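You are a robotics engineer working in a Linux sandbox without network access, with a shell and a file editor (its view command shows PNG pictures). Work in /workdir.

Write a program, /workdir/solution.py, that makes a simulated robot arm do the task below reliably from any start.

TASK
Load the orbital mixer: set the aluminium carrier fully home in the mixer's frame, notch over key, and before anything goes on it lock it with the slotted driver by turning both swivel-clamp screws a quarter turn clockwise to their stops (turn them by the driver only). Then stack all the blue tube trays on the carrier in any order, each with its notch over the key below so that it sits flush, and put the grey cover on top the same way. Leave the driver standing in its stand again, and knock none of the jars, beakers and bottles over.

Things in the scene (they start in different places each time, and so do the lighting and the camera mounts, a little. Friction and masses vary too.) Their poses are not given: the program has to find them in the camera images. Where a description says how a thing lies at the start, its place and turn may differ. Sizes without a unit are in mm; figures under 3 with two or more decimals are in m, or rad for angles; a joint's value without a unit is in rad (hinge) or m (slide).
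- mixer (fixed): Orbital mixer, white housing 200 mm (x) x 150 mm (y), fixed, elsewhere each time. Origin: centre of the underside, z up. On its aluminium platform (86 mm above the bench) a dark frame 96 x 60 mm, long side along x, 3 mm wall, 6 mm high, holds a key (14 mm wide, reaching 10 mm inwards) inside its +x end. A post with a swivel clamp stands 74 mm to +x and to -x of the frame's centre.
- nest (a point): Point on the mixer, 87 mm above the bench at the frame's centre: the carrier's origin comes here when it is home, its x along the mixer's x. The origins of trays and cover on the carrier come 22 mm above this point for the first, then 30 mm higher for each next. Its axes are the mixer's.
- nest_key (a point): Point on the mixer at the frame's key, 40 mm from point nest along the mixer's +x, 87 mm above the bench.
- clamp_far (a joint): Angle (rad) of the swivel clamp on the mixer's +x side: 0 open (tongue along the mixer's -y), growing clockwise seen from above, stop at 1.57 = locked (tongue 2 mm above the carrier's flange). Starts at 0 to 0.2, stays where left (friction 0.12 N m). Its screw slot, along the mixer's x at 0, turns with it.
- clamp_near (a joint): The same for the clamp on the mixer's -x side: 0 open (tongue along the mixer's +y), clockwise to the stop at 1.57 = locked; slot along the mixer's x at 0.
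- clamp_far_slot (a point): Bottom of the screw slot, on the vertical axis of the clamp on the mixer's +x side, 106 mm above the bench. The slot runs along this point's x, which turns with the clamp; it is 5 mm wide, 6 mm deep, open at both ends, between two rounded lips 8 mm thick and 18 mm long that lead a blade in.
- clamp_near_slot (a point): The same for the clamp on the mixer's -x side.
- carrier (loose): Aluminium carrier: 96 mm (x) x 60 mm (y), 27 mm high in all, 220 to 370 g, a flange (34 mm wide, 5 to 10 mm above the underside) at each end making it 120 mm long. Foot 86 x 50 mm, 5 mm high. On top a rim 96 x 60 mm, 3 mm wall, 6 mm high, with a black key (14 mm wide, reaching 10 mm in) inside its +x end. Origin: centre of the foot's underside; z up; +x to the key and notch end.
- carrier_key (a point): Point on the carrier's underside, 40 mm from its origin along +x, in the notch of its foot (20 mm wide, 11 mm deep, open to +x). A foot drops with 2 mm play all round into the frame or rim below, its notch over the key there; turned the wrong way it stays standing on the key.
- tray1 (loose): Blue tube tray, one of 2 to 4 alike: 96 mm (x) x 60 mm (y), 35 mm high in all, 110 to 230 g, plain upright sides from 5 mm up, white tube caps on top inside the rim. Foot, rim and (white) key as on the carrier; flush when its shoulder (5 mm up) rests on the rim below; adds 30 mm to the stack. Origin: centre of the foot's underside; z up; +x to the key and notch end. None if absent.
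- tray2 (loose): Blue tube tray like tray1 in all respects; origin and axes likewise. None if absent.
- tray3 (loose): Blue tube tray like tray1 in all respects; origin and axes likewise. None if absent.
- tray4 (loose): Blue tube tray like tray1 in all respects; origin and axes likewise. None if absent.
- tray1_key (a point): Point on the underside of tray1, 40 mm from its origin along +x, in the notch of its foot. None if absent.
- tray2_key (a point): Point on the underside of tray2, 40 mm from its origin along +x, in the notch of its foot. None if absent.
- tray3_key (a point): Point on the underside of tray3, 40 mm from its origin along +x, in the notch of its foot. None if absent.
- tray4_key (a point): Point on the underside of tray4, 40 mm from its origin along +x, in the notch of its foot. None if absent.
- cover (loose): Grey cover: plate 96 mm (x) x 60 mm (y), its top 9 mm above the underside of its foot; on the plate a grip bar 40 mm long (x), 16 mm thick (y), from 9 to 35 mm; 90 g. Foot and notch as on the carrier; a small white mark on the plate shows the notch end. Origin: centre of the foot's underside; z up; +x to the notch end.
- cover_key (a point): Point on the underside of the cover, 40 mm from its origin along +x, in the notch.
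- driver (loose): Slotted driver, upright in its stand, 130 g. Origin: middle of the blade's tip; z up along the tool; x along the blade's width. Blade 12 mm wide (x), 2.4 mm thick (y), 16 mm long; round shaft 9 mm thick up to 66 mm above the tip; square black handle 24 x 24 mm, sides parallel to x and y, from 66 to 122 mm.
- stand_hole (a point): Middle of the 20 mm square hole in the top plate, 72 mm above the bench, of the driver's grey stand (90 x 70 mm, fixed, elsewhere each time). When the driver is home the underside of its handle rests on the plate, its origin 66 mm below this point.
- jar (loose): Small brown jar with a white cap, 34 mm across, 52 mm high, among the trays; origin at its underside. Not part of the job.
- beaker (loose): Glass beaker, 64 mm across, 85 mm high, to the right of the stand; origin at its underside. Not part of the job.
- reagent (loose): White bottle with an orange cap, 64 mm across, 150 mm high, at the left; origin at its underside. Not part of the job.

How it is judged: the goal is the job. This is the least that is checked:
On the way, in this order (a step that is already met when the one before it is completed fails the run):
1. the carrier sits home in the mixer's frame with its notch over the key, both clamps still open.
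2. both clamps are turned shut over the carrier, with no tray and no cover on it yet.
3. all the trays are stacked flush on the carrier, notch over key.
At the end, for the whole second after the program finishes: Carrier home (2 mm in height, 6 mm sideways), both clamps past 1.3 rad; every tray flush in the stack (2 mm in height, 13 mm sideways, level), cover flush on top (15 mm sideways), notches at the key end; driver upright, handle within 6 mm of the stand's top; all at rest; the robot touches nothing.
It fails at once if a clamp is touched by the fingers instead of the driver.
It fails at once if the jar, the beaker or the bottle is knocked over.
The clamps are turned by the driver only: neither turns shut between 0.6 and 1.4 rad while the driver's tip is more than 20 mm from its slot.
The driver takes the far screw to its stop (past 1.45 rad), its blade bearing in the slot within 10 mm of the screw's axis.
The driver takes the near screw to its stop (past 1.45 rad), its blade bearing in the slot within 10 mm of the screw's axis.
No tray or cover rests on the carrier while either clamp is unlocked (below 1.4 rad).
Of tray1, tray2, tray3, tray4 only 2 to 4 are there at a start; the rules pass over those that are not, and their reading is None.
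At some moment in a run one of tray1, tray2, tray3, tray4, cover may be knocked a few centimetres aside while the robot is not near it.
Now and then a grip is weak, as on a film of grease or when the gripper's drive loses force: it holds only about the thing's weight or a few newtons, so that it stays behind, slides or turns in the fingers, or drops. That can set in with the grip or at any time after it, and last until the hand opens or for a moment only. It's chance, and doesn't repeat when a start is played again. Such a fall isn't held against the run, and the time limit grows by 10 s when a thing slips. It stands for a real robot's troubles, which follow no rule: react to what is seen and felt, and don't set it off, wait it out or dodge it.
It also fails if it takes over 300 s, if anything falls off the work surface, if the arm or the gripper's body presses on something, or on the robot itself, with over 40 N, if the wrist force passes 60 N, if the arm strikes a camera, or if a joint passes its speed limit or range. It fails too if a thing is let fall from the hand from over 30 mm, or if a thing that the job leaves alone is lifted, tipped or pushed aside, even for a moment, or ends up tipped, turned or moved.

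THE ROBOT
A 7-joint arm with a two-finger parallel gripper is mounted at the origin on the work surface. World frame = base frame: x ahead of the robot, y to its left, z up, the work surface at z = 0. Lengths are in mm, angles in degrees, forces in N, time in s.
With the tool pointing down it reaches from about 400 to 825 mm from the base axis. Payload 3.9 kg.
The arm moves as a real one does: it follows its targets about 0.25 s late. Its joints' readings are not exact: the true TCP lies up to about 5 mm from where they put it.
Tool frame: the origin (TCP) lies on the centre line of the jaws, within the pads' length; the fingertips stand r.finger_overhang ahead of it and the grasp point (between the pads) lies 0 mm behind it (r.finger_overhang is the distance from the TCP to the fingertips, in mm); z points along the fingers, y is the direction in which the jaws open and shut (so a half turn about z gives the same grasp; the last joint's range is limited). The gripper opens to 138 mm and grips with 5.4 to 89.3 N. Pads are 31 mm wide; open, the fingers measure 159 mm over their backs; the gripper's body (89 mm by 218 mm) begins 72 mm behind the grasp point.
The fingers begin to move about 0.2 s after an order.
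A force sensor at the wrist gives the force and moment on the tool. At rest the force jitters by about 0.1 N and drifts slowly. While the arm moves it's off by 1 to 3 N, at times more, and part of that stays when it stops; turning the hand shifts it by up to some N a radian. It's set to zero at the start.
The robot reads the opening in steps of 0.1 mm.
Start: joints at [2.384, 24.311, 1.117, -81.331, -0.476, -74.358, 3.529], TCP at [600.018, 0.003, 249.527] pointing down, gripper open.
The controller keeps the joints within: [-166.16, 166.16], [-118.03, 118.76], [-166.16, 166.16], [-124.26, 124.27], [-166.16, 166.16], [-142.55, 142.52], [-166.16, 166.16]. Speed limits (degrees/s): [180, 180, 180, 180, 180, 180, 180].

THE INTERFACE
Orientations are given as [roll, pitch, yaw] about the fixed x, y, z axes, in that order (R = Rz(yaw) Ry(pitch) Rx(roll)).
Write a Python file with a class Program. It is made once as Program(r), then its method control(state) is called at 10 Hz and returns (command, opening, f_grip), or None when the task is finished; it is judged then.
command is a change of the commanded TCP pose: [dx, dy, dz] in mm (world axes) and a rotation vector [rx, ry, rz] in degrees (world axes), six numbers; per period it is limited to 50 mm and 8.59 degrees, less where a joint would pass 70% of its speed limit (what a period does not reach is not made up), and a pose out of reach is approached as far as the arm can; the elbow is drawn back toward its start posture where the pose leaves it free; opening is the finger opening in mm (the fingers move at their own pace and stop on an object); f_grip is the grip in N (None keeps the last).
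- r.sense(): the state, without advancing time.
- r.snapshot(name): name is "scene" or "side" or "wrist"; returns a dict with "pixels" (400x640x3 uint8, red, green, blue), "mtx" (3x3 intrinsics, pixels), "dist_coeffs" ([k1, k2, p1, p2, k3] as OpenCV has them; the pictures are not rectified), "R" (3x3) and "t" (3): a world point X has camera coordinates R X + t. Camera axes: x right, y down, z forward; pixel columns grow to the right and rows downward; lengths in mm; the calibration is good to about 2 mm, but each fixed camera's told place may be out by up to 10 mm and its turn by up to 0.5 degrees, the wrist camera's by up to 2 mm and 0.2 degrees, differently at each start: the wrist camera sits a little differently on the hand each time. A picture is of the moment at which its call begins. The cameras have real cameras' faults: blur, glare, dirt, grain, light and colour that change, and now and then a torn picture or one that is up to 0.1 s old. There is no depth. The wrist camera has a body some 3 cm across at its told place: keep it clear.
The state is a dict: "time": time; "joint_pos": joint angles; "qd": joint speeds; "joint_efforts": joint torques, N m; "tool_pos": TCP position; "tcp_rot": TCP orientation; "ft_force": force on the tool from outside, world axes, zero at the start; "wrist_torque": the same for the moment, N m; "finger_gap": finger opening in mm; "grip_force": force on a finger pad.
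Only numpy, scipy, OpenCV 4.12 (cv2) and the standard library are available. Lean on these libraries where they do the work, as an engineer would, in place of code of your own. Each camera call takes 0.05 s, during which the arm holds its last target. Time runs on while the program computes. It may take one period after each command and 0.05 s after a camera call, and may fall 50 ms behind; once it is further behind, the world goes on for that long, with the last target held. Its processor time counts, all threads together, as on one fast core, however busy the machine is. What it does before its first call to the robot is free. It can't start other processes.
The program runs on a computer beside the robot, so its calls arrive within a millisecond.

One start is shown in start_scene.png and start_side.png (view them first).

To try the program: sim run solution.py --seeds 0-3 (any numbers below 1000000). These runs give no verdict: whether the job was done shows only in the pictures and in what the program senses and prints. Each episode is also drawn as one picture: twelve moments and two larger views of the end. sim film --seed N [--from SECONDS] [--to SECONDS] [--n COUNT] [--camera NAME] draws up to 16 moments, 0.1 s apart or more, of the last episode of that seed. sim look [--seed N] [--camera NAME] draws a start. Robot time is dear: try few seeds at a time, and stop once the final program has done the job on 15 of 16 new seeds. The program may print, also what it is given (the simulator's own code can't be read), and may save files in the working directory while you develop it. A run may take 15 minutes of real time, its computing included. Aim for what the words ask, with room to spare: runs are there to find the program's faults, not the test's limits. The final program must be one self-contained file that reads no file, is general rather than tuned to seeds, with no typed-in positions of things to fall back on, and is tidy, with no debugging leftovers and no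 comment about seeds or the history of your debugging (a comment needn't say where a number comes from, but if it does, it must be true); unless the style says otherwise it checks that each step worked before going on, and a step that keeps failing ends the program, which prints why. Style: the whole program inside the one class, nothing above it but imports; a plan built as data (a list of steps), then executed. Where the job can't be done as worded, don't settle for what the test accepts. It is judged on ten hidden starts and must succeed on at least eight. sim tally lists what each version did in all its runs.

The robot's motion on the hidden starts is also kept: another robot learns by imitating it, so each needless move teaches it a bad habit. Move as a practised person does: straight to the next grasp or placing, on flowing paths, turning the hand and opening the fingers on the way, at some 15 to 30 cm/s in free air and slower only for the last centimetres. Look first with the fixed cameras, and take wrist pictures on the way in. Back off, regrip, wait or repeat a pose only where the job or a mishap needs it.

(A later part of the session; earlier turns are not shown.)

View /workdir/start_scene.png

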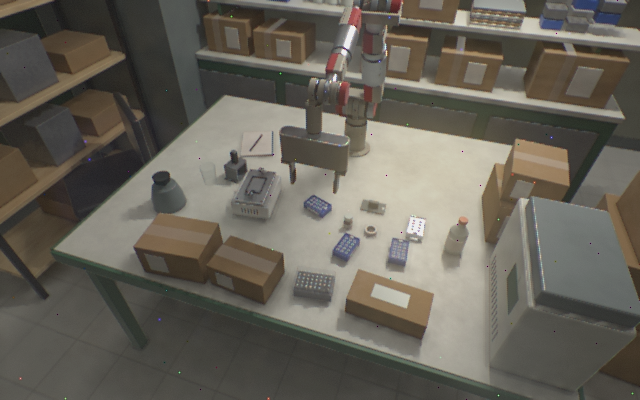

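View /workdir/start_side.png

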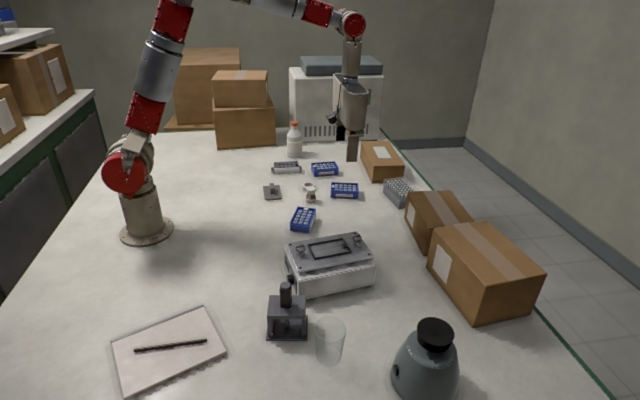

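```bash
cd /workdir; cat > /tmp/e.py <<'E'
import sys; sys.path.insert(0,'/workdir/dev'); from ed import *
between('        "tray": [("box"','        "carrier": [("box"','''        "tray": [("box", 0, 0, 96, 60, 35, 5, -1, 1), ("box", 40.2, 0, 9.7, 14.2, 34.7, 34.7, 1, 0.7)] + [
            ("disc", 15.52 * i - 3, 16.53 * j, size, size, 32, 32, shade, 0.05)
            for i in range(-2, 3) for j in (-1, 0, 1) for size, shade in ((11.2, 1), (6.4, -1))],
''')
sub('("box", 37, 0, 10.3, 14.3, 9.3, 9.3, 1, 0.6)','("box", 40.2, 0, 9.9, 14.3, 9.3, 9.3, 1, 0.7)'); sub('38, 14, 35, 35, 0, 0.3','37.5, 15, 35, 35, 0, 0.3')
between('        "driver": [("box"','        "jar": [("disc"','''        "driver": [("box", 0, 0, 22.6, 22.6, 122, 72, -1, 0.6), ("box", 0, 0, 23, 23, 121, 121, 0, 0.4),
                   ("disc", 0, 0, 20.7, 20.7, 126, 126, 0, 1)],
''')
sub('(-0.75, -0.52, 2.85)','(-0.5, -0.22, 2.85)')
sub('    SLOT_HEIGHT, DRIVER_HOME = 106, 6\n','    SLOT_HEIGHT, DRIVER_HOME = 106, 6\n    BLADE_PLAY = 25  # the blade turns this far from the middle of a slot before it bears\n')
sub('45, 14, 5','45, 16, 5')
sub('        "slot": [("box", 0, 0, 21, 5, 0.5, 0.5, -1, 1)],\n','')
sub('''        now = self.r.sense()["time"]
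        self.clock += np.clip(now - self.last_period, 0.1, 0.16)
        self.last_period = now
''','''        self.clock += self.period()
        self.last_command = self.r.sense()["time"]
''')
sub('self.opening, self.clock, self.last_period,','self.opening, self.clock, self.last_command,')
between('    def load(','    def recount','''    def load(self, kind):
        """Fetch one part and seat it on the stack."""
        if self.held is None:
            part = min(self.loose(kind), key=lambda p: (not p.astray, self.choose_grasp(p).cost))
            if not (yield from self.pick(part)):
                yield from self.set_aside()
                if not (yield from self.pick(part)):
                    yield from self.set_aside()
                    raise self.Setback("no grasp serves to seat it")
        part, below = self.held, self.stack[-1]

        def seat():
            x, y, z, yaw = self.coords(below.pose)[:4]
            return self.pose(x, y, z + self.RISE[below.kind], yaw)

        yield from self.insert(seat, below, depth=5, play=1)
        yield from self.release()
        x, y, z, yaw, pitch, roll = self.coords(np.linalg.inv(seat()) @ part.pose)
        self.note("seated", kind, x, y, z, yaw, pitch, roll)
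        if abs(z) > 2.6 or max(abs(x), abs(y), abs(yaw)) > 5 or max(abs(pitch), abs(roll)) > 2.5:
            part.astray = True
            raise self.Setback(f"it does not sit flush ({z:.1f} mm high)")
        self.stack.append(part)

    def lock(self, clamp):
        """Turn one clamp's screw to its stop with the driver."""
        mixer = self.stack[0]
        if self.held is None:
            yield from self.pick(self.only("driver"))

        def slot():
            return mixer.pose @ self.pose(self.CLAMPS[clamp], 0, self.SLOT_HEIGHT, -mixer.turned[clamp])

        yield from self.insert(slot, mixer, depth=6, play=2)
        yield from self.turn_screw(clamp)

    def stow(self, kind):
        """Stand the driver in its stand."""
        driver, stand = self.only(kind), self.only("stand")
        if self.held is None:
            yield from self.pick(driver)
        yaw = self.coords(driver.pose)[3]

        def home():
            return self.pose(*stand.pose[:2, 3], stand.pose[2, 3] + self.DRIVER_HOME, yaw)

        yield from self.insert(home, stand, depth=66, play=2.5)
        yield from self.release()
        self.note("stowed", *(driver.pose[:3, 3] - home()[:3, 3]))
        if np.abs(driver.pose[:3, 3] - home()[:3, 3]).max() > 7:
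            raise self.Setback("the driver is not home")

''')
sub('''        yield from self.follow()
        yield from self.wait(0.3)

    def note''','''        yield from self.wait(1.2)

    def note''')
sub('''centre = self.apply(self.pose(x, y, z, yaw), np.array([0, shift, height]))''','''centre = self.apply(part.pose, np.array([0, shift, height]))''')
sub('''        x, y, z, yaw = self.coords(part.pose)[:4]
        mixer, obstacles''','''        x, y, _, yaw = self.coords(part.pose)[:4]
        mixer, obstacles''')
sub('''turn=turn, width=width, height=height,
                                opening=opening,''','''turn=turn, width=width, height=height,
                                shift=shift, opening=opening,''')
between('    def pick(','    # ---------------------------------------------------------------- motion','''    def pick(self, part):
        """Fly to a part, refining its pose on the way, and grip it. Returns whether it can be seated so."""
        grasp, part.sightings, arrived = self.choose_grasp(part), [], None
        self.route(self.hover(part, grasp))
        while True:
            if not self.rising():
                self.opening = grasp.opening
            if self.watch(part):
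                grasp = self.choose_grasp(part)
                self.nudge(self.hover(part, grasp), 3)
            if self.remaining() < 0.4:
                if len(part.sightings) > 1 and self.state["time"] - part.seen < 0.6:
                    break
                arrived = arrived or self.clock
                if self.clock - arrived > 1.5:
                    self.relocate(part)
                    raise self.Setback("it is not where it was expected")
            yield
        self.note("grasp", part.kind, *grasp.hand[:4], grasp.turn, grasp.shift, grasp.room, *self.coords(part.pose))
        if grasp.room < 1:
            raise self.Setback("there is no room to grip it")
        self.opening = grasp.opening

        def aim():
            turn = self.wrap(self.coords(part.pose)[3] + grasp.turn - grasp.hand[3], 90)
            return np.r_[self.apply(part.pose, np.array([0, grasp.shift, grasp.height])), grasp.hand[3] + turn, 0, 0]

        depth = self.bulk[part.kind][:, 2].max() - grasp.height + self.r.finger_overhang
        if (yield from self.descend(aim, part, depth + 6, play=4, feel=False)):
            self.stroke(self.up(50))
            yield from self.wait(0.8)
            raise self.Setback("the hand met something on the way down")
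        yield from self.move_jaws(0)
        self.width = self.state["finger_gap"]
        if abs(self.width - grasp.width) > 4:
            yield from self.move_jaws(grasp.opening)
            raise self.Setback(f"the jaws closed to {self.width:.0f} mm")
        x, _, z, _, pitch, _ = self.coords(np.linalg.inv(self.hand()) @ part.pose @ self.pose(yaw=grasp.turn))
        self.held, self.grip = part, self.pose(x, 0, z, 0, pitch * part.astray) @ self.pose(yaw=-grasp.turn)
        self.learn_grip()
        return grasp.direct

    def hover(self, part, grasp):
        """A pose above a grasp from which the part is seen well and the hand may turn freely."""
        turns = grasp.hand + np.outer(np.arange(0, 180, 30), [0, 0, 0, 1, 0, 0])
        height = max(self.floor(turns, self.obstacles(part), 25).max(), grasp.hand[2] + 80)
        if part.astray or np.linalg.norm(self.only("bottle").pose[:2, 3] - part.pose[:2, 3]) < 185:
            height = max(height, 200)  # high enough to see all around it, and the bottle's cap
        return grasp.hand + self.up(height - grasp.hand[2])

    def holding(self, place, above=0.0):
        """The hand's coordinates that put the held part at a pose, or above it."""
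        hand = self.coords(place @ np.linalg.inv(self.grip)) + self.up(above)
        hand[3] = self.reachable_yaw(hand[3], hand[:2])
        return hand

    def insert(self, place, landmark, depth, play):
        """Put the held part `depth` into its place; if it stops too high, try beside that spot."""
        yield from self.carry(place, depth + 36, landmark)
        for offset in ((0, 0), (0, 1.8), (0, -1.8), (2, 0), (-2, 0)):
            if any(offset):
                self.stroke(self.up(20))
                yield from self.wait(0.5)
            touched = yield from self.descend(lambda: self.holding(place() @ self.pose(*offset)), landmark, depth, play)
            self.track_held(self.wrist_view())
            high = self.held.pose[2, 3] - place()[2, 3]
            self.note("insert", touched, high, *(self.held.pose[:2, 3] - place()[:2, 3]), *self.coords(self.grip))
            if high < 2.7:
                return
        raise self.Setback(f"it stands {high:.1f} mm too high")

    def carry(self, place, above, landmark):
        """Bring the held part above its place; if the grip weakens, put it down where that is quickest."""
        start = np.r_[self.state["tool_pos"], self.goal[3:]]
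        self.route(self.holding(place(), above))
        while self.remaining() > 0.3:
            yield
            self.watch(landmark, eager=self.rising())
            position = self.state["tool_pos"]
            if self.slipping() and np.linalg.norm(position[:2] - start[:2]) < 12:
                self.halt()
                self.goal[2] = position[2]
                yield from self.descend(lambda: start, None, 0, play=4, feel=False)
                yield from self.regrip()
                raise self.Setback("the grip was weak")
            if (self.slipping() and self.held.kind != "driver"
                    and np.linalg.norm(position[:2] - place()[:2, 3]) > 170):
                self.halt()
                yield from self.set_aside()
                raise self.Setback("the grip weakened on the way")
            if not self.rising():
                self.nudge(self.holding(place(), above), 0.4)

    def regrip(self):
        """Open a little and close again while the held part stands on something."""
        self.check_held()
        yield from self.move_jaws(self.width + 9)
        yield from self.move_jaws(0)
        self.track_held(self.wrist_view())
        self.learn_grip()

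    def release(self):
        """Let go, and measure how the part has come to rest."""
        part, self.held = self.held, None
        yield from self.move_jaws(self.width + self.JAW_ROOM)
        x, y, z, yaw = self.coords(part.pose)[:4]
        for _ in range(4):
            view = self.wrist_view()
            pose, quality, _ = self.fit(view, part.kind, self.pose(x, y, z, yaw), [3, 3, 2, 3, 0.01, 0.01])
            tilted, better, _ = self.fit(view, part.kind, pose, [3, 3, 3, 3, 3, 3])
            self.note("rest", quality, *self.coords(pose)[:4], "|", better, *self.coords(tilted))
            if better > quality + 0.12 and part.kind != "driver":
                pose, quality = tilted, better
            if quality > (0.3 if part.kind == "driver" else 0.5):
                part.pose, part.astray, part.sightings = pose, False, [(self.coords(pose), np.full(6, 0.15))]
                return
            yield
        part.astray = part.kind != "driver"
        raise self.Setback("it is not seen where it was put")

    def set_aside(self):
        """Put the held part on the nearest free spot among the parts where its usual grasp is clear."""
        x, y, _, yaw = self.coords(self.held.pose)[:4]
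        _, width, height = self.GRASPS[self.held.kind][0]
        obstacles, steps = self.obstacles(self.held), np.arange(-240, 241, 20)
        spots = sorted(((x + i, y + j) for i in steps for j in steps), key=lambda s: np.hypot(s[0] - x, s[1] - y))
        for spot in spots:
            if np.all((self.area[0] < spot) & (spot < self.area[1])) and np.hypot(*spot) > 425:
                place = self.pose(*spot, self.bench_height(), yaw)
                usual = self.hand_shapes(width + self.JAW_ROOM)[:3] + [(0, 0, 60, 30, -height)]
                if (self.room(self.coords(place) + self.up(height), usual, obstacles) > 14
                        and self.room(self.holding(place), self.hand_shapes(self.width + self.JAW_ROOM), obstacles) > 10):
                    break
        else:
            raise self.Setback("there is no free spot to put it down")
        self.route(self.holding(place, 60))
        while self.remaining() > 0.3:
            yield
            self.watch(None)
        yield from self.descend(lambda: self.holding(place), None, 0, play=5)
        yield from self.release()

    def turn_screw(self, clamp):
        """Turn clockwise, giving way to side forces, until the torque climbs above the screw's friction."""
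        if self.slipping():
            yield from self.regrip()
        mixer, stop = self.stack[0], 90 + self.BLADE_PLAY
        square = self.goal[3] + mixer.turned[clamp]  # the hand's yaw with the blade along the mixer
        force, moment = self.state["ft_force"], self.state["wrist_torque"][2]
        torques, rate, angle = [], 0, 0
        while len(torques) < 5 or min(torques[-2:]) < np.median(torques) + 0.07 or angle < stop - 14:
            side = (self.state["ft_force"] - force)[:2]
            self.goal[:2] += 0.02 * side * max(1 - 7 / max(np.linalg.norm(side), 1), 0)
            rate = min(rate + 2, 6.5, max(2.2, 0.4 * (stop - square + self.goal[3])))
            self.goal[3] -= rate
            yield
            angle = self.wrap(square - self.coords(self.hand())[3])
            torque = self.state["wrist_torque"][2] - moment
            self.note("turn", angle, torque, *(self.state["ft_force"] - force), self.state["finger_gap"], self.state["grip_force"])
            torques.append(torque)
            if torque > 0.06:
                mixer.turned[clamp] = np.clip(angle - self.BLADE_PLAY, mixer.turned[clamp], 90)
            weak = self.slipping() or self.state["finger_gap"] > self.width + 1.5
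            if weak or torque > 0.7 or angle > stop + 25:
                self.stroke(np.r_[0, 0, 0, square - mixer.turned[clamp] - self.goal[3], 0, 0])
                yield from self.wait(0.9)
                if weak:
                    yield from self.regrip()
                    return (yield from self.turn_screw(clamp))
                raise self.Setback("the screw is blocked" if torque > 0.7 else "no stop was felt")
        if np.median(torques) < 0.04:
            raise self.Setback("the screw did not turn with the blade")
        self.stroke(np.r_[0, 0, 0, square - angle + 12 - self.goal[3], 0, 0])
        yield from self.wait(0.4)

    def move_jaws(self, opening):
        self.opening, start = opening, self.clock
        while self.clock - start < 2:
            gap = self.state["finger_gap"]
            yield
            still = abs(self.state["finger_gap"] - gap) < 0.25 and self.clock - start > 0.35
            if abs(self.state["finger_gap"] - opening) < 4 or still and (not opening or self.clock - start > 1):
                return

''')
sub('''    def hand(self, state=None):
        state = state or self.state
        return self.pose(*state["tool_pos"], *state["tcp_rot"][::-1]) @ self.pose(roll=180)
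''','''    def hand(self):
        return self.pose(*self.state["tool_pos"], *self.state["tcp_rot"][::-1]) @ self.pose(roll=180)

    def period(self):
        """The time since the last command, which a picture lengthens; a longer stall is not made up."""
        return np.clip(self.r.sense()["time"] - self.last_command, 0.1, 0.16)
''')
between('    def remaining(','    def rising','''    def remaining(self):
        """How long the larger strokes still run."""
        return max([s.start + s.duration - self.clock for s in self.strokes if np.abs(s.delta).max() > 4], default=0)

''')
between('    def follow(','    # ---------------------------------------------------------------- clearance','''    def descend(self, aim, focus, depth, play, feel=True):
        """Go down to `aim()`, entering the last `depth` only once the swaying arm is within `play` of its line.

        With `feel` it creeps past the entry and on to contact. Returns whether something was touched."""
        bottom, forces, speed, steady, waited = aim(), [], 0, 0, 0
        self.nudge(np.r_[bottom[:2], self.goal[2], bottom[3:]], 0)
        for _ in range(150):
            if self.target()[2] - bottom[2] > depth + 10:
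                self.watch(focus)
                bottom = aim()
                self.nudge(np.r_[bottom[:2], self.goal[2], bottom[3:]], 0.2)
            position, height = self.state["tool_pos"], self.goal[2] - bottom[2]
            forces.append(self.state["ft_force"][2])
            if forces[-1] - np.median(forces) > (4.5 if feel else 9):
                self.halt()
                self.goal[2] = position[2] + 1.2
                yield
                return True
            if position[2] - bottom[2] < (-5 if feel else 3):
                self.goal[2] = max(self.goal[2], min(position[2], bottom[2]))
                return False
            off = np.linalg.norm(position[:2] - self.goal[:2])
            twist = abs(self.wrap(self.coords(self.hand())[3] - self.goal[3]))
            steady = steady + 1 if off < play and twist < 1.5 * play else 0
            outside, blocked = height > depth + 2, steady < 2 and waited < 25
            if feel:
                slowest, ahead, lowest = 20, height - 8 - depth * (height > depth - 5), -9
            else:
                slowest, ahead, lowest = 25, height - depth * (outside and blocked), 0
            if outside and blocked:
                lowest, waited = depth + 2.5, waited + (height < depth + 3)
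                if waited == 24 and off > 5:  # the controller cut some commands short: start afresh from here
                    self.sent, waited = self.hand(), 10
            speed = min(speed + 45, 190, max(slowest, np.sqrt(max(ahead, 0) * 500)))
            self.goal[2] -= np.clip(height - lowest, 0, speed * self.period())
            self.note("down", *(position - self.goal[:3])[:2], position[2] - bottom[2], height, waited, *self.state["ft_force"])
            yield
        raise self.Setback("the arm does not reach its goal")

''')
sub('seen=-np.inf, tried=-np.inf))','seen=-np.inf, tried=-np.inf,\n                                           astray=False))')
sub('''        for t in self.things:
            self.note("found"''','''        places = [t.pose[:2, 3] for t in self.things if t.kind in self.RISE.keys() - {"mixer"} | {"cover"}]
        self.area = np.min(places, axis=0) - 20, np.max(places, axis=0) + 20
        for t in self.things:
            self.note("found"''')
sub('''    def watch(self, focus):''','''    def watch(self, focus, eager=False):''')
sub('''        if self.state["time"] - self.last_picture < 0.22:''','''        if self.held is not None:
            self.check_held()
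        if self.state["time"] - self.last_picture < (0.1 if eager else 0.22):''')
between('    def sight(','    # ---------------------------------------------------------------- pictures','''    def sight(self, view, thing):
        """Measure a resting thing in a wrist picture and merge that with its earlier sightings."""
        kind = {"stand": "plate", "mixer": "platform" if self.stack[1:] else "mixer"}.get(thing.kind, thing.kind)
        stand, needed = self.only("stand"), 0.4 if kind in ("plate", "bottle", "driver") else 0.5
        if (self.visible(view, kind, thing.pose) < (0.4 if thing.kind == "mixer" else 0.65)
                or kind == "driver" and not stand.sightings):
            return False
        thing.tried, guess = view.time, thing.pose.copy()
        slack = [4, 4, 4, 4, 6, 6] if thing.astray else [4, 4, 4 if thing.kind == "mixer" else 0.05, 4, 0.01, 0.01]
        if kind == "driver":
            guess[:3, 3] = stand.pose[:3, 3] + (0, 0, self.DRIVER_HOME)
        elif guess[2, 3] < 15 and thing.kind != "mixer" and not thing.astray:
            guess[2, 3] = self.bench_height()
        fixed = thing.kind == "stand" or any(thing is s for s in self.stack)
        pose, quality, spread = self.fit(view, kind, guess, slack)
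        settled = kind == "platform" or fixed and len(thing.sightings) > 2 or thing in self.stack[1:]
        if not settled and (quality < needed + 0.2 or thing.seen < 0 or kind == "driver"):
            pose, quality, spread = max((self.fit(view, kind, start, slack) for start in self.search(view, thing, kind, guess)),
                                        key=lambda result: result[1])
        self.note("sight", kind, quality, view.speed, *self.coords(pose), *spread[:4])
        if quality < needed:
            return False
        coords = self.coords(pose)
        if kind == "driver":
            along = self.wrap(self.coords(stand.pose)[3], 180)
            coords[3] = along + self.wrap(coords[3] - along, 90)
        distance = np.linalg.norm(view.eye - self.apply(pose, self.models[kind][:, :3]).mean(0))
        error = np.hypot(2 * spread, 0.2 * (distance / 200) ** 2 + 0.008 * view.speed)
        thing.sightings = (thing.sightings + [(coords, error)])[-40 if fixed else -5:]
        values, errors = (np.array(column) for column in zip(*thing.sightings))
        values[:, 3] = coords[3] + self.wrap(values[:, 3] - coords[3], 180 if kind == "plate" else 360)
        thing.pose = self.pose(*np.quantile(values, 0.5, axis=0, weights=errors ** -2, method="inverted_cdf"))
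        thing.seen = view.time
        return True

    def search(self, view, thing, kind, guess):
        """The best upright pose of a thing near a guess, for each level it may lie on."""
        steps = np.arange(-6, 7.0) if kind == "driver" else np.arange(-78, 79, 3.0)
        xs, ys, yaws = guess[0, 3] + steps, guess[1, 3] + steps, self.yaws(thing.kind, 7.5)
        levels = [guess[2, 3]]
        if thing.astray:
            levels = [self.bench_height(), self.bench_height() + 30]
            if np.linalg.norm(guess[:2, 3] - self.stack[0].pose[:2, 3]) < 190:
                levels[1:] = {self.bench_height() + 90, self.stack[-1].pose[2, 3] + self.RISE[self.stack[-1].kind] + 3}
        for z in levels:
            scores = self.scores(view, kind, xs, ys, z, yaws)
            for other in self.things:
                if other is not thing and other.kind == kind and abs(other.pose[2, 3] - z) < 25:
                    scores[:, np.hypot(xs[:, None] - other.pose[0, 3], ys - other.pose[1, 3]) < 45] = -1
            k, i, j = np.unravel_index(scores.argmax(), scores.shape)
            yield self.pose(xs[i], ys[j], z, yaws[k])

    def check_held(self):
        """If the jaws have shut, the part has fallen on whatever was below it."""
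        if self.state["finger_gap"] < self.width - 5:
            part, self.held = self.held, None
            x, y, _, yaw = self.coords(part.pose)[:4]
            below = self.obstacles(part)
            part.pose = self.pose(x, y, below[np.hypot(below[:, 0] - x, below[:, 1] - y) < 40, 2].max(initial=0), yaw)
            part.astray = True
            if part.kind == "driver":
                part.pose, part.astray = self.only("stand").pose @ self.pose(z=self.DRIVER_HOME), False
            raise self.Setback("it slipped out of the fingers")

    def slipping(self):
        self.check_held()
        return self.state["grip_force"] < 0.3 * self.GRIP or np.linalg.norm((self.grip - self.first_grip)[:3, 3]) > 3.5

    def fit_held(self, view, grip, along, down, pitch):
        """Fit the held part with the given slack along the pads, down them and about the jaws' axis."""
        axes = np.abs(self.grip[:3, :3].T).round()
        slack = np.r_[axes @ (along, 0.1, down), (axes @ (0.01, pitch, 0.1))[::-1]]
        pose, quality, _ = self.fit(view, self.held.kind, view.hand @ grip, slack + 0.01)
        return np.linalg.inv(view.hand) @ pose, quality

    def learn_grip(self):
        """Measure where a part lies along the pads just after they have closed on it."""
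        view = self.wrist_view()
        freedom = 3 * self.held.astray
        grip, quality = self.fit_held(view, self.grip, 1 if self.held.kind == "driver" else 3, freedom, freedom)
        self.note("grip", self.width, quality, *self.coords(self.grip), "|", *self.coords(grip))
        self.first_grip = self.grip = grip if quality > 0.5 else self.grip
        self.held.pose = view.hand @ self.grip

    def track_held(self, view):
        """Follow the held part, which a weak grip lets slide down the pads or turn between them."""
        self.check_held()
        driver = self.held.kind == "driver"
        grip, quality = self.fit_held(view, self.first_grip, 0 if driver else 0.3, 0.05 if driver else 2, 0)
        moved, better = self.fit_held(view, self.grip, 0 if driver else 3, 3, 0 if driver else 3)
        if max(quality, better) < (0.35 if driver else 0.6):
            guesses = [self.pose(z=-drop, pitch=pitch) @ self.grip for drop in (-5, 0, 5, 10, 16, 23)
                       for pitch in ((0,) if driver else (-16, -8, 0, 8, 16))]
            moved, better = max((self.fit_held(view, guess, 0 if driver else 3, 3, 0 if driver else 3)
                                 for guess in guesses), key=lambda result: result[1])
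        self.note("held", quality, *self.coords(grip)[:4], "|", better, *self.coords(moved), self.state["finger_gap"], self.state["grip_force"])
        if better > max(quality + 0.15, 0.5):
            self.grip = moved
        elif quality > 0.45:
            self.grip = grip
        self.held.pose = view.hand @ self.grip

''')
sub('or thing in self.stack[1:]','or any(thing is s for s in self.stack[1:])')
sub('before, self.state = self.state, self.r.sense()','self.state = self.r.sense()')
E
python3 /tmp/e.py; grep -n "follow\|settle(" solution.py; cat > dev/sum.py <<'E'
import sys,pickle,numpy as np
for r in sys.argv[1:]:
    d=pickle.load(open(f'data/r{r}.pkl','rb')); print('== log',r,'cpu max',sorted(int(1e3*l[3]) for l in d['log'])[-5:])
    N=d['notes']; f=lambda v:' '.join('%.1f'%a if isinstance(a,(float,np.floating)) and abs(a)>=1 else '%.2f'%a if isinstance(a,(float,np.floating)) else str(a) for a in v); D=[];T=[];H=[]
    for n in N:
        k=n[2]
        if k=='down': D.append(n)
        elif k=='turn': T.append(n)
        elif k=='held': H.append(n)
        elif k in('grasp','grip','insert','rest','seated','stowed'):
            x=''
            if k in('insert','grip') and D:
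                e=[a for a in D if a[5]<(7 if k=='insert' else 30)][:1] or D[-1:]; x=' [%.1fs wait %d off %.1f %.1f]'%(D[-1][0]-D[0][0],D[-1][7],e[0][3],e[0][4])
                if k=='insert' and H: x+=' heldq %.2f/%.2f'%(min(h[3] for h in H),np.median([h[3] for h in H]))
                D=[];H=[]
            if T: print('   turn end %.0f torque med %.2f last %.2f side %.1f'%(T[-1][3],np.median([t[4] for t in T]),T[-1][4],max(np.hypot(t[5],t[6]) for t in T))); T=[]
            if k=='grasp': n=n[:11]
            if k=='grip': n=n[:5]+n[5:6]+n[7:8]+n[11:15]
            print('%.1f #%d'%n[:2],f(n[2:])+x)
E
time sim run dev/run.py --seeds 0-3; python3 dev/sum.py 3 4 5 6
```

```text
seed 0: ran (83.34 s, 2.09 s of it while the program computed)
  peaks (forces smoothed over 0.04 s; joint_speed as a share of its limit): {'wrist_N': 18.89, 'joint_speed': 0.51}
  printed:
    Mixer loaded with 4 trays.
    log 5 t 81.8
seed 1: ran (80.68 s, 2.08 s of it while the program computed)
  peaks (forces smoothed over 0.04 s; joint_speed as a share of its limit): {'wrist_N': 19.29, 'joint_speed': 0.49}
  printed:
    16.9 s, lock far: the grip was weak
    54.3 s, load tray: the grip was weak
    Mixer loaded with 3 trays.
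    log 3 t 79.2
seed 2: ran (87.48 s, 2.03 s of it while the program computed)
  peaks (forces smoothed over 0.04 s; joint_speed as a share of its limit): {'wrist_N': 19.95, 'joint_speed': 0.46}
  printed:
    18.6 s, load carrier: it stands 3.3 mm too high
    19.6 s, load carrier: the grip was weak
    79.7 s, load cover: the grip was weak
    Mixer loaded with 3 trays.
    log 6 t 86.0
seed 3: ran (91.76 s, 1.96 s of it while the program computed)
  peaks (forces smoothed over 0.04 s; joint_speed as a share of its limit): {'wrist_N': 21.59, 'joint_speed': 0.45}
  printed:
    6.8 s, load carrier: it slipped out of the fingers
    13.3 s, load carrier: it is not seen where it was put
    53.4 s, stow driver: it stands 65.0 mm too high
    62.6 s, stow driver: it stands 64.9 mm too high
    71.8 s, stow driver: it stands 65.1 mm too high
    81.0 s, stow driver: it stands 65.0 mm too high
    90.2 s, stow driver: it stands 65.0 mm too high
    Stopped: 'stow driver' failed 5 times
    log 4 t 90.4
seed 0 drawn, picture: /workdir/pics/film_24_0.png
seed 1 drawn, picture: /workdir/pics/film_24_1.png
seed 2 drawn, picture: /workdir/pics/film_24_2.png
seed 3 drawn, picture: /workdir/pics/film_24_3.png
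4 run
== log 3 cpu max [47, 48, 50, 60, 1852]
4.2 #16 grasp carrier 415.8 368.8 23.0 -30.1 0 -11 13.5
6.4 #20 grip 59.8 0.93 -0.30 -21.3 | -0.40 -0.01 -21.3 [1.6s wait 0 off -0.2 1.8]
11.3 #36 insert True 0.16 0.06 -0.11 -0.39 0.07 -21.2 0.13 -0.00 -0.00 [1.7s wait 4 off 0.1 -0.0] heldq 0.80/0.90
11.7 #37 rest 0.94 573.0 -177.4 88.8 13.1 | 0.94 572.4 -177.5 88.4 13.1 0.80 0.02
11.7 #37 seated carrier -0.01 -0.07 -0.17 -0.00 0.00 0.00
13.7 #45 grasp driver 438.5 -360.9 99.6 -15.1 0 0 69.6
16.0 #47 grip 23.8 0.54 -0.17 -92.2 | 0.36 0.03 -92.2 [1.8s wait 6 off 0.3 -0.2]
16.9 #50 grip 23.8 0.63 0.36 -93.5 | 0.42 0.04 -93.5
21.0 #62 insert True -2.2 0.13 -0.07 0.42 0.03 -93.5 -0.00 -0.00 -0.00 [1.8s wait 3 off 0.2 -0.2] heldq 0.09/0.72
   turn end 129 torque med 0.11 last 0.19 side 2.4
28.4 #75 insert True -2.2 0.62 -0.29 0.42 0.02 -93.5 0.01 0.00 -0.00 [1.6s wait 2 off 0.2 0.1] heldq 0.56/0.74
   turn end 131 torque med 0.12 last 0.25 side 2.0
37.1 #89 insert True -1.8 0.11 -0.21 0.42 0.02 -93.5 -0.00 -0.00 -0.00 [2.6s wait 2 off 0.1 -0.0] heldq 0.68/0.74
37.4 #90 rest 0.77 440.0 -360.1 7.1 5.9 | 0.70 439.3 -360.4 7.8 6.1 0.51 -0.07
37.4 #90 stowed 0.79 0.10 -0.49
40.7 #103 grasp tray 583.7 338.9 25.1 8.2 0 0 31.3
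42.8 #107 grip 59.9 0.88 0.29 -22.1 | 0.74 -0.02 -22.1 [1.6s wait 0 off 2.7 0.3]
47.2 #122 insert True 0.01 0.45 -0.06 0.22 0.08 -23.2 0.08 -0.00 -0.00 [1.5s wait 2 off -0.0 0.3] heldq 0.89/0.96
47.6 #123 rest 0.88 573.4 -177.4 110.9 12.9 | 0.88 573.1 -177.5 110.7 12.9 0.42 0.00
47.6 #123 seated tray 0.43 -0.09 0.05 -0.19 0.00 -0.00
50.6 #135 grasp tray 377.2 260.3 24.0 -71.6 0 0 99.0
52.3 #137 grip 59.9 0.89 0.00 -22.3 | -0.14 -0.08 -22.3 [1.2s wait 0 off 0.2 0.3]
54.3 #142 grip 59.9 0.87 0.22 -26.1 | 0.24 -0.09 -26.1 [0.6s wait 1 off -6.2 -4.3]
59.1 #157 insert True -0.04 0.25 -0.13 0.17 0.05 -25.9 0.11 0.00 0.00 [1.8s wait 5 off 0.2 -0.1] heldq 0.87/0.96
59.4 #158 rest 0.90 573.6 -177.5 140.7 12.9 | 0.90 573.2 -177.6 140.4 12.9 0.50 -0.13
59.4 #158 seated tray 0.14 -0.08 -0.21 -0.01 0.00 -0.00
61.2 #165 grasp tray 455.4 -22.1 24.1 43.5 180 0 33.1
63.2 #167 grip 59.9 0.82 0.30 -22.1 | 1.0 0.10 -22.1 [1.5s wait 3 off 0.5 0.0]
68.8 #187 insert True 0.16 0.15 -0.04 0.87 -0.02 -22.6 180.0 0.00 0.00 [1.4s wait 1 off 0.4 1.7] heldq 0.80/0.92
69.1 #188 rest 0.83 574.2 -177.4 170.9 13.0 | 0.85 574.5 -177.3 170.7 13.0 -0.42 0.08
69.1 #188 seated tray 0.60 -0.13 0.22 0.08 -0.00 0.00
71.9 #201 grasp cover 574.0 213.5 28.0 -87.8 180 0 43.8
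73.5 #203 grip 15.9 0.50 -0.27 -25.8 | -1.3 0.04 -25.8 [1.1s wait 0 off 0.1 0.1]
77.6 #216 insert True -1.5 0.27 -0.16 -1.6 0.09 -27.6 -180.0 0.00 0.00 [1.7s wait 3 off -0.0 0.3] heldq 0.66/0.82
78.0 #217 rest 0.78 574.4 -177.6 199.4 13.5 | 0.93 574.0 -177.8 200.9 13.3 1.8 -0.46
78.0 #217 seated cover -0.27 -0.35 -0.03 0.35 1.8 -0.46
== log 4 cpu max [51, 54, 56, 56, 1801]
4.2 #16 grasp carrier 470.7 391.9 28.4 -79.9 270 0 10.8
6.3 #20 grip 95.7 0.88 0.06 -26.2 | 0.28 -0.34 -26.2 [1.6s wait 0 off 1.5 -0.6]
7.5 #24 grasp carrier 455.9 391.9 20.1 -79.9 270 0 8.1
9.6 #29 grip 95.9 0.86 -0.88 -26.2 | 1.6 -0.30 -21.1 [1.6s wait 0 off 2.7 1.8]
12.7 #37 rest 0.24 460.6 329.6 60.9 10.0 | 0.32 460.3 328.7 59.6 10.3 2.4 -2.3
12.9 #38 rest 0.12 462.2 328.8 65.1 7.9 | 0.16 461.9 328.5 66.3 8.0 0.35 0.41
13.0 #39 rest 0.19 464.1 329.2 64.9 6.1 | 0.20 462.7 329.1 65.1 4.3 0.19 0.49
13.2 #40 rest 0.16 464.6 328.1 65.3 8.1 | 0.21 464.4 327.6 66.7 8.8 -0.42 0.48
15.6 #49 grasp carrier 453.1 325.4 21.8 7.7 0 0 21.3
18.1 #54 grip 59.8 0.87 0.35 -21.0 | 1.1 -0.04 -20.1 [6.5s wait 3 off -1.8 1.1]
22.9 #70 insert True -1.0 -0.08 -0.04 0.70 -0.04 -20.8 0.02 0.14 0.00 [1.6s wait 3 off 0.2 0.0] heldq 0.75/0.87
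23.2 #71 rest 0.92 555.9 -229.5 87.9 2.3 | 0.91 555.9 -229.6 88.0 2.3 -0.03 -0.14
23.2 #71 seated carrier -0.24 0.06 -1.5 -0.22 -0.00 -0.00
25.2 #79 grasp driver 475.7 -370.5 99.7 -28.9 0 0 27.1
27.5 #81 grip 26.3 0.46 -0.05 -92.3 | 0.23 0.01 -92.3 [1.8s wait 6 off 2.2 1.7]
31.1 #92 insert True -0.74 -0.09 -0.13 -0.05 -0.01 -92.3 0.00 0.00 0.00 [1.6s wait 2 off 0.1 -0.1] heldq 0.34/0.39
   turn end 135 torque med 0.14 last 0.27 side 1.6
38.7 #105 insert True -0.23 0.77 -0.39 -0.05 0.12 -92.3 0.01 -0.00 -0.01 [1.5s wait 2 off 0.1 0.1] heldq 0.33/0.43
   turn end 135 torque med 0.14 last 0.28 side 2.9
46.1 #119 insert True 65.5 3.5 2.2 -0.05 0.09 -92.3 0.01 -0.00 -0.01 [1.1s wait 0 off 2.8 2.9] heldq 0.33/0.44
47.9 #121 insert True 66.1 0.40 1.7 -0.05 0.37 -91.8 0.01 -0.00 -0.03 [1.1s wait 2 off 0.0 -0.0] heldq 0.34/0.39
49.8 #123 insert True 66.1 0.08 -1.9 -0.05 0.49 -91.8 0.02 -0.00 -0.04 [1.1s wait 3 off 0.2 -0.1] heldq 0.29/0.34
51.6 #125 insert True 65.7 2.4 -0.87 -0.05 0.10 -92.3 0.01 0.00 -0.01 [1.0s wait 2 off -0.1 0.0] heldq 0.33/0.42
53.4 #127 insert True 65.0 -0.88 -0.85 -0.05 0.13 -92.3 -0.00 0.00 -0.01 [1.1s wait 1 off 0.0 -0.0] heldq 0.33/0.49
55.3 #131 insert True 65.6 1.3 0.13 -0.05 0.17 -92.3 0.01 -0.00 -0.01 [1.2s wait 2 off 0.8 0.7] heldq 0.34/0.34
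57.1 #133 insert True 65.9 0.65 1.7 -0.05 0.40 -92.0 0.01 -0.00 -0.03 [1.0s wait 2 off -0.0 0.0] heldq 0.28/0.36
59.0 #135 insert True 66.1 0.01 -2.1 -0.05 0.48 -91.8 0.01 -0.00 -0.03 [1.2s wait 3 off 0.2 -0.3] heldq 0.34/0.34
60.8 #137 insert True 66.1 2.9 0.12 -0.05 0.49 -91.9 0.02 -0.00 -0.04 [1.0s wait 2 off 0.4 0.5] heldq 0.37/0.40
62.6 #139 insert True 64.9 -0.93 -1.3 -0.05 0.11 -92.3 -0.00 0.00 -0.01 [1.0s wait 1 off 0.1 -0.1] heldq 0.29/0.43
64.5 #143 insert True 65.6 0.82 -0.31 -0.05 0.16 -92.3 0.01 -0.00 -0.01 [1.2s wait 2 off 0.3 0.3] heldq 0.29/0.39
66.3 #145 insert True 65.6 1.1 1.8 -0.05 0.16 -92.3 0.01 -0.00 -0.01 [1.0s wait 2 off 0.5 0.5] heldq 0.34/0.50
68.2 #147 insert True 66.2 0.28 -1.6 -0.05 0.40 -91.7 0.01 -0.00 -0.03 [1.2s wait 3 off 0.4 -0.0] heldq 0.37/0.40
70.0 #149 insert True 65.7 2.2 -0.85 -0.05 0.10 -92.3 0.00 -0.00 -0.01 [1.0s wait 2 off -0.2 -0.1] heldq 0.37/0.46
71.8 #151 insert True 65.1 -0.75 -0.52 -0.05 0.15 -92.3 0.00 0.00 -0.01 [1.0s wait 1 off 0.4 0.2] heldq 0.39/0.48
73.7 #155 insert True 65.6 0.30 -0.93 -0.05 0.16 -92.3 0.01 -0.00 -0.01 [1.2s wait 2 off -0.4 -0.3] heldq 0.29/0.40
75.5 #157 insert True 65.6 1.4 2.2 -0.05 0.17 -92.3 0.01 -0.00 -0.01 [1.0s wait 2 off 0.7 0.7] heldq 0.34/0.49
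77.4 #159 insert True 66.0 0.16 -1.8 -0.05 0.41 -91.8 0.01 -0.00 -0.03 [1.1s wait 3 off 0.2 -0.2] heldq 0.37/0.40
79.2 #161 insert True 66.0 2.7 0.01 -0.05 0.50 -91.9 0.01 -0.00 -0.04 [1.1s wait 2 off 0.2 0.3] heldq 0.30/0.37
81.0 #163 insert True 65.0 -1.0 -1.5 -0.05 0.13 -92.3 0.00 0.00 -0.01 [1.0s wait 1 off -0.0 -0.2] heldq 0.34/0.48
82.9 #167 insert True 65.6 0.73 -0.34 -0.05 0.16 -92.3 0.01 0.00 -0.01 [1.2s wait 2 off 0.2 0.1] heldq 0.34/0.39
84.7 #169 insert True 65.6 1.4 2.2 -0.05 0.17 -92.3 0.01 -0.00 -0.01 [1.1s wait 2 off 0.7 0.7] heldq 0.34/0.48
86.6 #171 insert True 66.3 -0.06 -2.0 -0.05 0.41 -91.6 0.01 -0.00 -0.03 [1.1s wait 3 off 0.1 -0.4] heldq 0.34/0.37
88.4 #173 insert True 65.7 2.8 -0.33 -0.05 0.15 -92.3 0.01 -0.00 -0.01 [1.0s wait 2 off 0.2 0.3] heldq 0.34/0.43
90.2 #175 insert True 65.0 -0.50 -0.73 -0.05 0.15 -92.3 -0.00 -0.00 -0.01 [1.1s wait 1 off 0.5 0.4] heldq 0.33/0.46
== log 5 cpu max [52, 54, 61, 62, 1816]
4.4 #17 grasp carrier 436.5 367.9 21.0 -38.3 0 -22 7.3
6.7 #22 grip 59.8 0.63 0.05 -21.2 | -1.0 0.03 -21.2 [1.5s wait 0 off 1.1 0.9]
10.8 #39 insert True 11.7 3.4 -0.76 -0.80 0.07 -19.8 0.08 -0.00 -0.00 [0.8s wait 2 off 3.3 -0.3] heldq 0.59/0.95
13.0 #42 insert True -0.61 0.80 1.5 -0.69 0.06 -19.4 0.08 -0.00 -0.00 [1.4s wait 2 off 0.2 -0.1] heldq 0.89/0.92
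13.3 #43 rest 0.92 555.1 -219.2 88.6 -13.4 | 0.93 555.3 -219.0 88.6 -13.4 -0.14 0.56
13.3 #43 seated carrier 0.58 1.7 -0.88 0.14 -0.00 0.00
15.7 #52 grasp driver 388.8 -367.3 100.3 -22.1 0 0 78.5
17.6 #54 grip 23.8 0.73 -0.23 -92.2 | 0.87 0.02 -92.2 [1.3s wait 1 off -0.1 -0.2]
21.4 #66 insert True -0.65 0.13 -0.23 0.87 0.02 -92.7 0.00 0.00 -0.00 [1.7s wait 3 off 0.3 -0.2] heldq 0.57/0.68
   turn end 127 torque med 0.12 last 0.27 side 5.8
28.3 #78 insert True -0.23 0.65 -0.31 0.87 0.04 -92.2 -0.01 0.00 -0.00 [1.3s wait 0 off 0.1 -0.1] heldq 0.58/0.65
   turn end 129 torque med 0.14 last 0.29 side 6.4
36.4 #91 insert True -0.14 0.16 -0.31 0.87 0.03 -92.2 -0.01 0.00 -0.00 [2.3s wait 0 off 0.1 -0.1] heldq 0.57/0.71
36.8 #92 rest 0.58 388.7 -368.7 9.0 -19.3 | 0.60 388.0 -371.3 9.1 -19.1 -0.10 -1.3
36.8 #92 stowed 0.10 -0.27 0.68
38.9 #100 grasp tray 596.8 -23.9 24.8 -25.3 0 0 53.8
40.7 #103 grip 59.9 0.62 0.06 -22.2 | 0.17 -0.10 -22.2 [1.3s wait 1 off 1.3 -0.9]
43.9 #113 insert True 0.08 0.33 -0.00 -0.22 0.06 -23.5 -0.04 0.00 -0.00 [1.4s wait 1 off 0.3 -0.4] heldq 0.80/0.94
44.3 #114 rest 0.84 555.4 -219.1 110.4 -13.5 | 0.95 554.8 -219.0 110.1 -13.5 0.76 -0.08
44.3 #114 seated tray 0.22 0.14 -0.18 -0.03 -0.00 -0.00
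46.5 #123 grasp tray 631.2 160.1 24.7 19.2 0 0 36.4
48.2 #125 grip 59.9 0.80 0.47 -22.0 | 0.81 0.07 -22.0 [1.2s wait 0 off 1.9 -0.7]
52.0 #138 insert True 0.41 0.32 -0.05 0.40 0.08 -23.0 0.02 -0.00 -0.00 [1.3s wait 1 off 0.2 0.2] heldq 0.83/0.93
52.3 #139 rest 0.88 555.6 -219.1 140.6 -13.4 | 0.98 554.9 -218.9 140.2 -13.4 0.97 0.09
52.3 #139 seated tray 0.23 0.03 0.25 0.01 0.00 0.00
55.3 #151 grasp tray 484.2 150.4 24.4 -156.5 0 0 9.1
57.0 #153 grip 59.9 0.95 0.11 -22.3 | -0.15 -0.02 -22.3 [1.2s wait 0 off 1.1 -2.0]
61.5 #168 insert True 0.26 0.31 -0.07 -0.67 0.03 -23.2 -0.12 0.00 -0.00 [1.4s wait 2 off 0.2 -0.0] heldq 0.90/0.99
61.8 #169 rest 0.88 555.8 -219.1 170.8 -13.4 | 1.00 555.2 -219.1 170.3 -13.4 0.80 -0.18
61.8 #169 seated tray 0.25 0.05 0.12 0.00 0.00 -0.00
65.5 #183 grasp tray 577.0 335.9 24.2 -150.4 0 0 31.5
67.2 #186 grip 59.9 0.96 0.03 -22.3 | 0.23 0.01 -22.3 [1.2s wait 0 off 2.3 -2.0]
71.8 #202 insert True 0.27 0.34 -0.28 -0.11 0.05 -22.7 0.09 0.00 0.00 [1.4s wait 1 off 0.0 0.0] heldq 0.89/0.99
72.1 #203 rest 0.89 555.9 -219.3 200.6 -13.4 | 1.00 555.3 -219.0 200.2 -13.4 0.94 0.17
72.1 #203 seated tray 0.11 -0.11 -0.13 -0.00 0.00 0.00
74.3 #213 grasp cover 422.6 35.2 28.3 0.74 0 0 70.6
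76.4 #216 grip 15.9 0.65 0.32 -26.1 | 0.58 0.11 -26.1 [1.6s wait 4 off 0.5 0.6]
80.2 #227 insert True -1.3 0.86 -0.33 0.82 0.13 -28.3 0.10 -0.00 -0.00 [1.8s wait 4 off 0.3 0.1] heldq 0.72/0.89
80.6 #228 rest 0.83 556.2 -219.2 229.8 -13.7 | 0.86 555.9 -219.1 231.4 -13.7 2.4 -0.05
80.6 #228 seated cover 0.23 0.16 -0.81 -0.30 0.00 -0.00
== log 6 cpu max [47, 48, 53, 67, 1812]
4.0 #15 grasp carrier 469.3 401.9 21.0 -8.8 0 0 29.5
6.5 #20 grip 59.8 0.87 -0.07 -21.3 | -0.45 0.09 -21.3 [1.9s wait 2 off 0.7 0.4]
10.8 #37 insert True 10.4 3.0 -0.45 -0.38 0.06 -21.0 -0.05 0.00 -0.00 [0.9s wait 3 off 2.8 0.1] heldq 0.76/0.85
12.7 #40 insert True 3.2 0.81 1.6 -0.20 0.08 -20.6 -0.05 0.00 -0.00 [1.1s wait 1 off 0.5 -0.3] heldq 0.85/0.86
14.8 #42 insert True 3.9 4.4 -3.7 3.7 0.07 -19.6 -0.09 -7.9 0.00 [1.4s wait 3 off 0.2 -0.1] heldq 0.46/0.48
16.4 #44 insert True 5.0 5.8 -2.2 3.8 0.05 -19.4 -0.16 -8.0 0.01 [0.9s wait 0 off 3.4 -1.5] heldq 0.46/0.48
18.6 #46 insert True 3.3 -2.7 0.30 3.3 0.08 -19.8 -0.22 -6.8 0.02 [1.4s wait 4 off 0.4 0.0] heldq 0.52/0.52
19.6 #49 grip 59.8 0.92 3.3 -19.5 | 3.3 0.12 -19.5
21.7 #53 insert True -0.88 0.69 -0.54 3.3 0.14 -19.3 -0.18 -5.1 0.02 [1.4s wait 1 off 0.4 0.5] heldq 0.55/0.91
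22.1 #54 rest 0.90 498.8 -252.1 88.2 -11.8 | 0.90 498.8 -252.0 88.2 -11.8 -0.05 0.26
22.1 #54 seated carrier 0.62 -0.38 -1.1 -0.09 0.00 0.00
23.2 #58 grasp driver 480.8 -422.7 100.4 -30.3 0 0 61.3
25.2 #60 grip 23.8 0.65 -0.23 -92.2 | 0.89 0.00 -92.2 [1.6s wait 3 off 1.6 -0.8]
28.4 #71 insert True -0.39 0.05 -0.21 0.89 -0.00 -92.2 -0.00 0.00 0.00 [1.3s wait 0 off -0.0 -0.4] heldq 0.55/0.60
   turn end 126 torque med 0.13 last 0.26 side 1.8
35.5 #83 insert True -0.70 0.85 -0.56 0.89 0.03 -92.2 0.00 0.00 -0.00 [1.5s wait 1 off 0.1 -0.1] heldq 0.52/0.61
   turn end 124 torque med 0.14 last 0.22 side 4.1
43.5 #96 insert True -0.08 -1.0 -1.6 0.89 -0.01 -92.2 -0.01 0.00 0.00 [2.4s wait 1 off -0.8 -1.4] heldq 0.51/0.59
43.8 #97 rest 0.60 480.6 -419.1 7.7 -16.0 | 0.63 480.7 -418.0 7.3 -16.0 -0.01 0.50
43.8 #97 stowed -1.2 -0.90 -0.67
47.2 #110 grasp tray 578.3 278.5 24.6 -14.5 0 0 22.2
48.9 #113 grip 59.9 0.93 0.29 -22.1 | -0.19 0.00 -22.1 [1.2s wait 0 off 2.1 -0.2]
53.4 #128 insert True 0.34 0.18 0.06 -0.63 0.14 -23.1 -0.11 -0.00 -0.00 [1.4s wait 2 off 0.3 0.3] heldq 0.89/0.96
53.7 #129 rest 0.88 498.9 -252.0 110.5 -11.9 | 0.98 498.3 -251.9 110.1 -11.8 0.83 -0.07
53.7 #129 seated tray 0.12 0.15 0.25 -0.02 0.00 -0.00
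56.5 #140 grasp tray 508.6 -32.1 24.7 -149.6 0 0 17.1
58.4 #142 grip 59.9 0.85 -0.44 -20.9 | -0.52 -0.03 -20.9 [1.4s wait 2 off 0.6 0.3]
63.0 #157 insert True 0.41 0.18 -0.10 -1.1 0.10 -22.1 -0.01 -0.00 -0.00 [1.6s wait 3 off 0.7 -0.2] heldq 0.87/0.94
63.4 #158 rest 0.88 499.0 -251.9 140.7 -11.8 | 0.88 498.7 -252.0 140.5 -11.8 0.29 -0.23
63.4 #158 seated tray 0.02 0.07 0.18 0.05 0.00 -0.00
66.8 #172 grasp tray 623.4 127.8 24.7 172.8 0 0 77.8
68.8 #174 grip 59.9 0.98 -3.3 -20.3 | -2.8 0.10 -20.3 [1.4s wait 2 off 0.9 -0.3]
74.2 #192 insert True 0.27 0.25 -0.19 -3.3 0.15 -21.1 -0.03 -0.00 -0.00 [1.7s wait 5 off 0.5 0.9] heldq 0.88/0.96
74.5 #193 rest 0.88 498.9 -252.0 170.6 -11.8 | 0.88 498.9 -252.4 170.6 -11.8 -0.04 -0.64
74.5 #193 seated tray -0.00 -0.12 -0.01 0.03 -0.00 -0.00
77.0 #205 grasp cover 385.8 198.4 28.9 -8.2 0 0 88.5
78.7 #207 grip 15.9 0.71 0.36 -25.9 | -1.3 0.13 -25.9 [1.2s wait 0 off 0.7 3.0]
79.7 #210 grip 15.9 0.93 -3.2 -29.5 | -3.2 0.11 -29.5
84.4 #225 insert True -1.6 0.15 -0.08 -3.6 0.13 -29.9 0.05 -0.00 -0.00 [1.8s wait 4 off 0.4 0.2] heldq 0.73/0.94
84.8 #226 rest 0.73 498.8 -252.2 198.6 -11.5 | 0.75 500.0 -252.3 198.0 -11.7 -4.1 0.37
84.8 #226 seated cover -0.07 -0.24 -2.0 0.26 0.00 -0.00

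real	2m24.763s
user	0m0.023s
sys	0m0.006s
```

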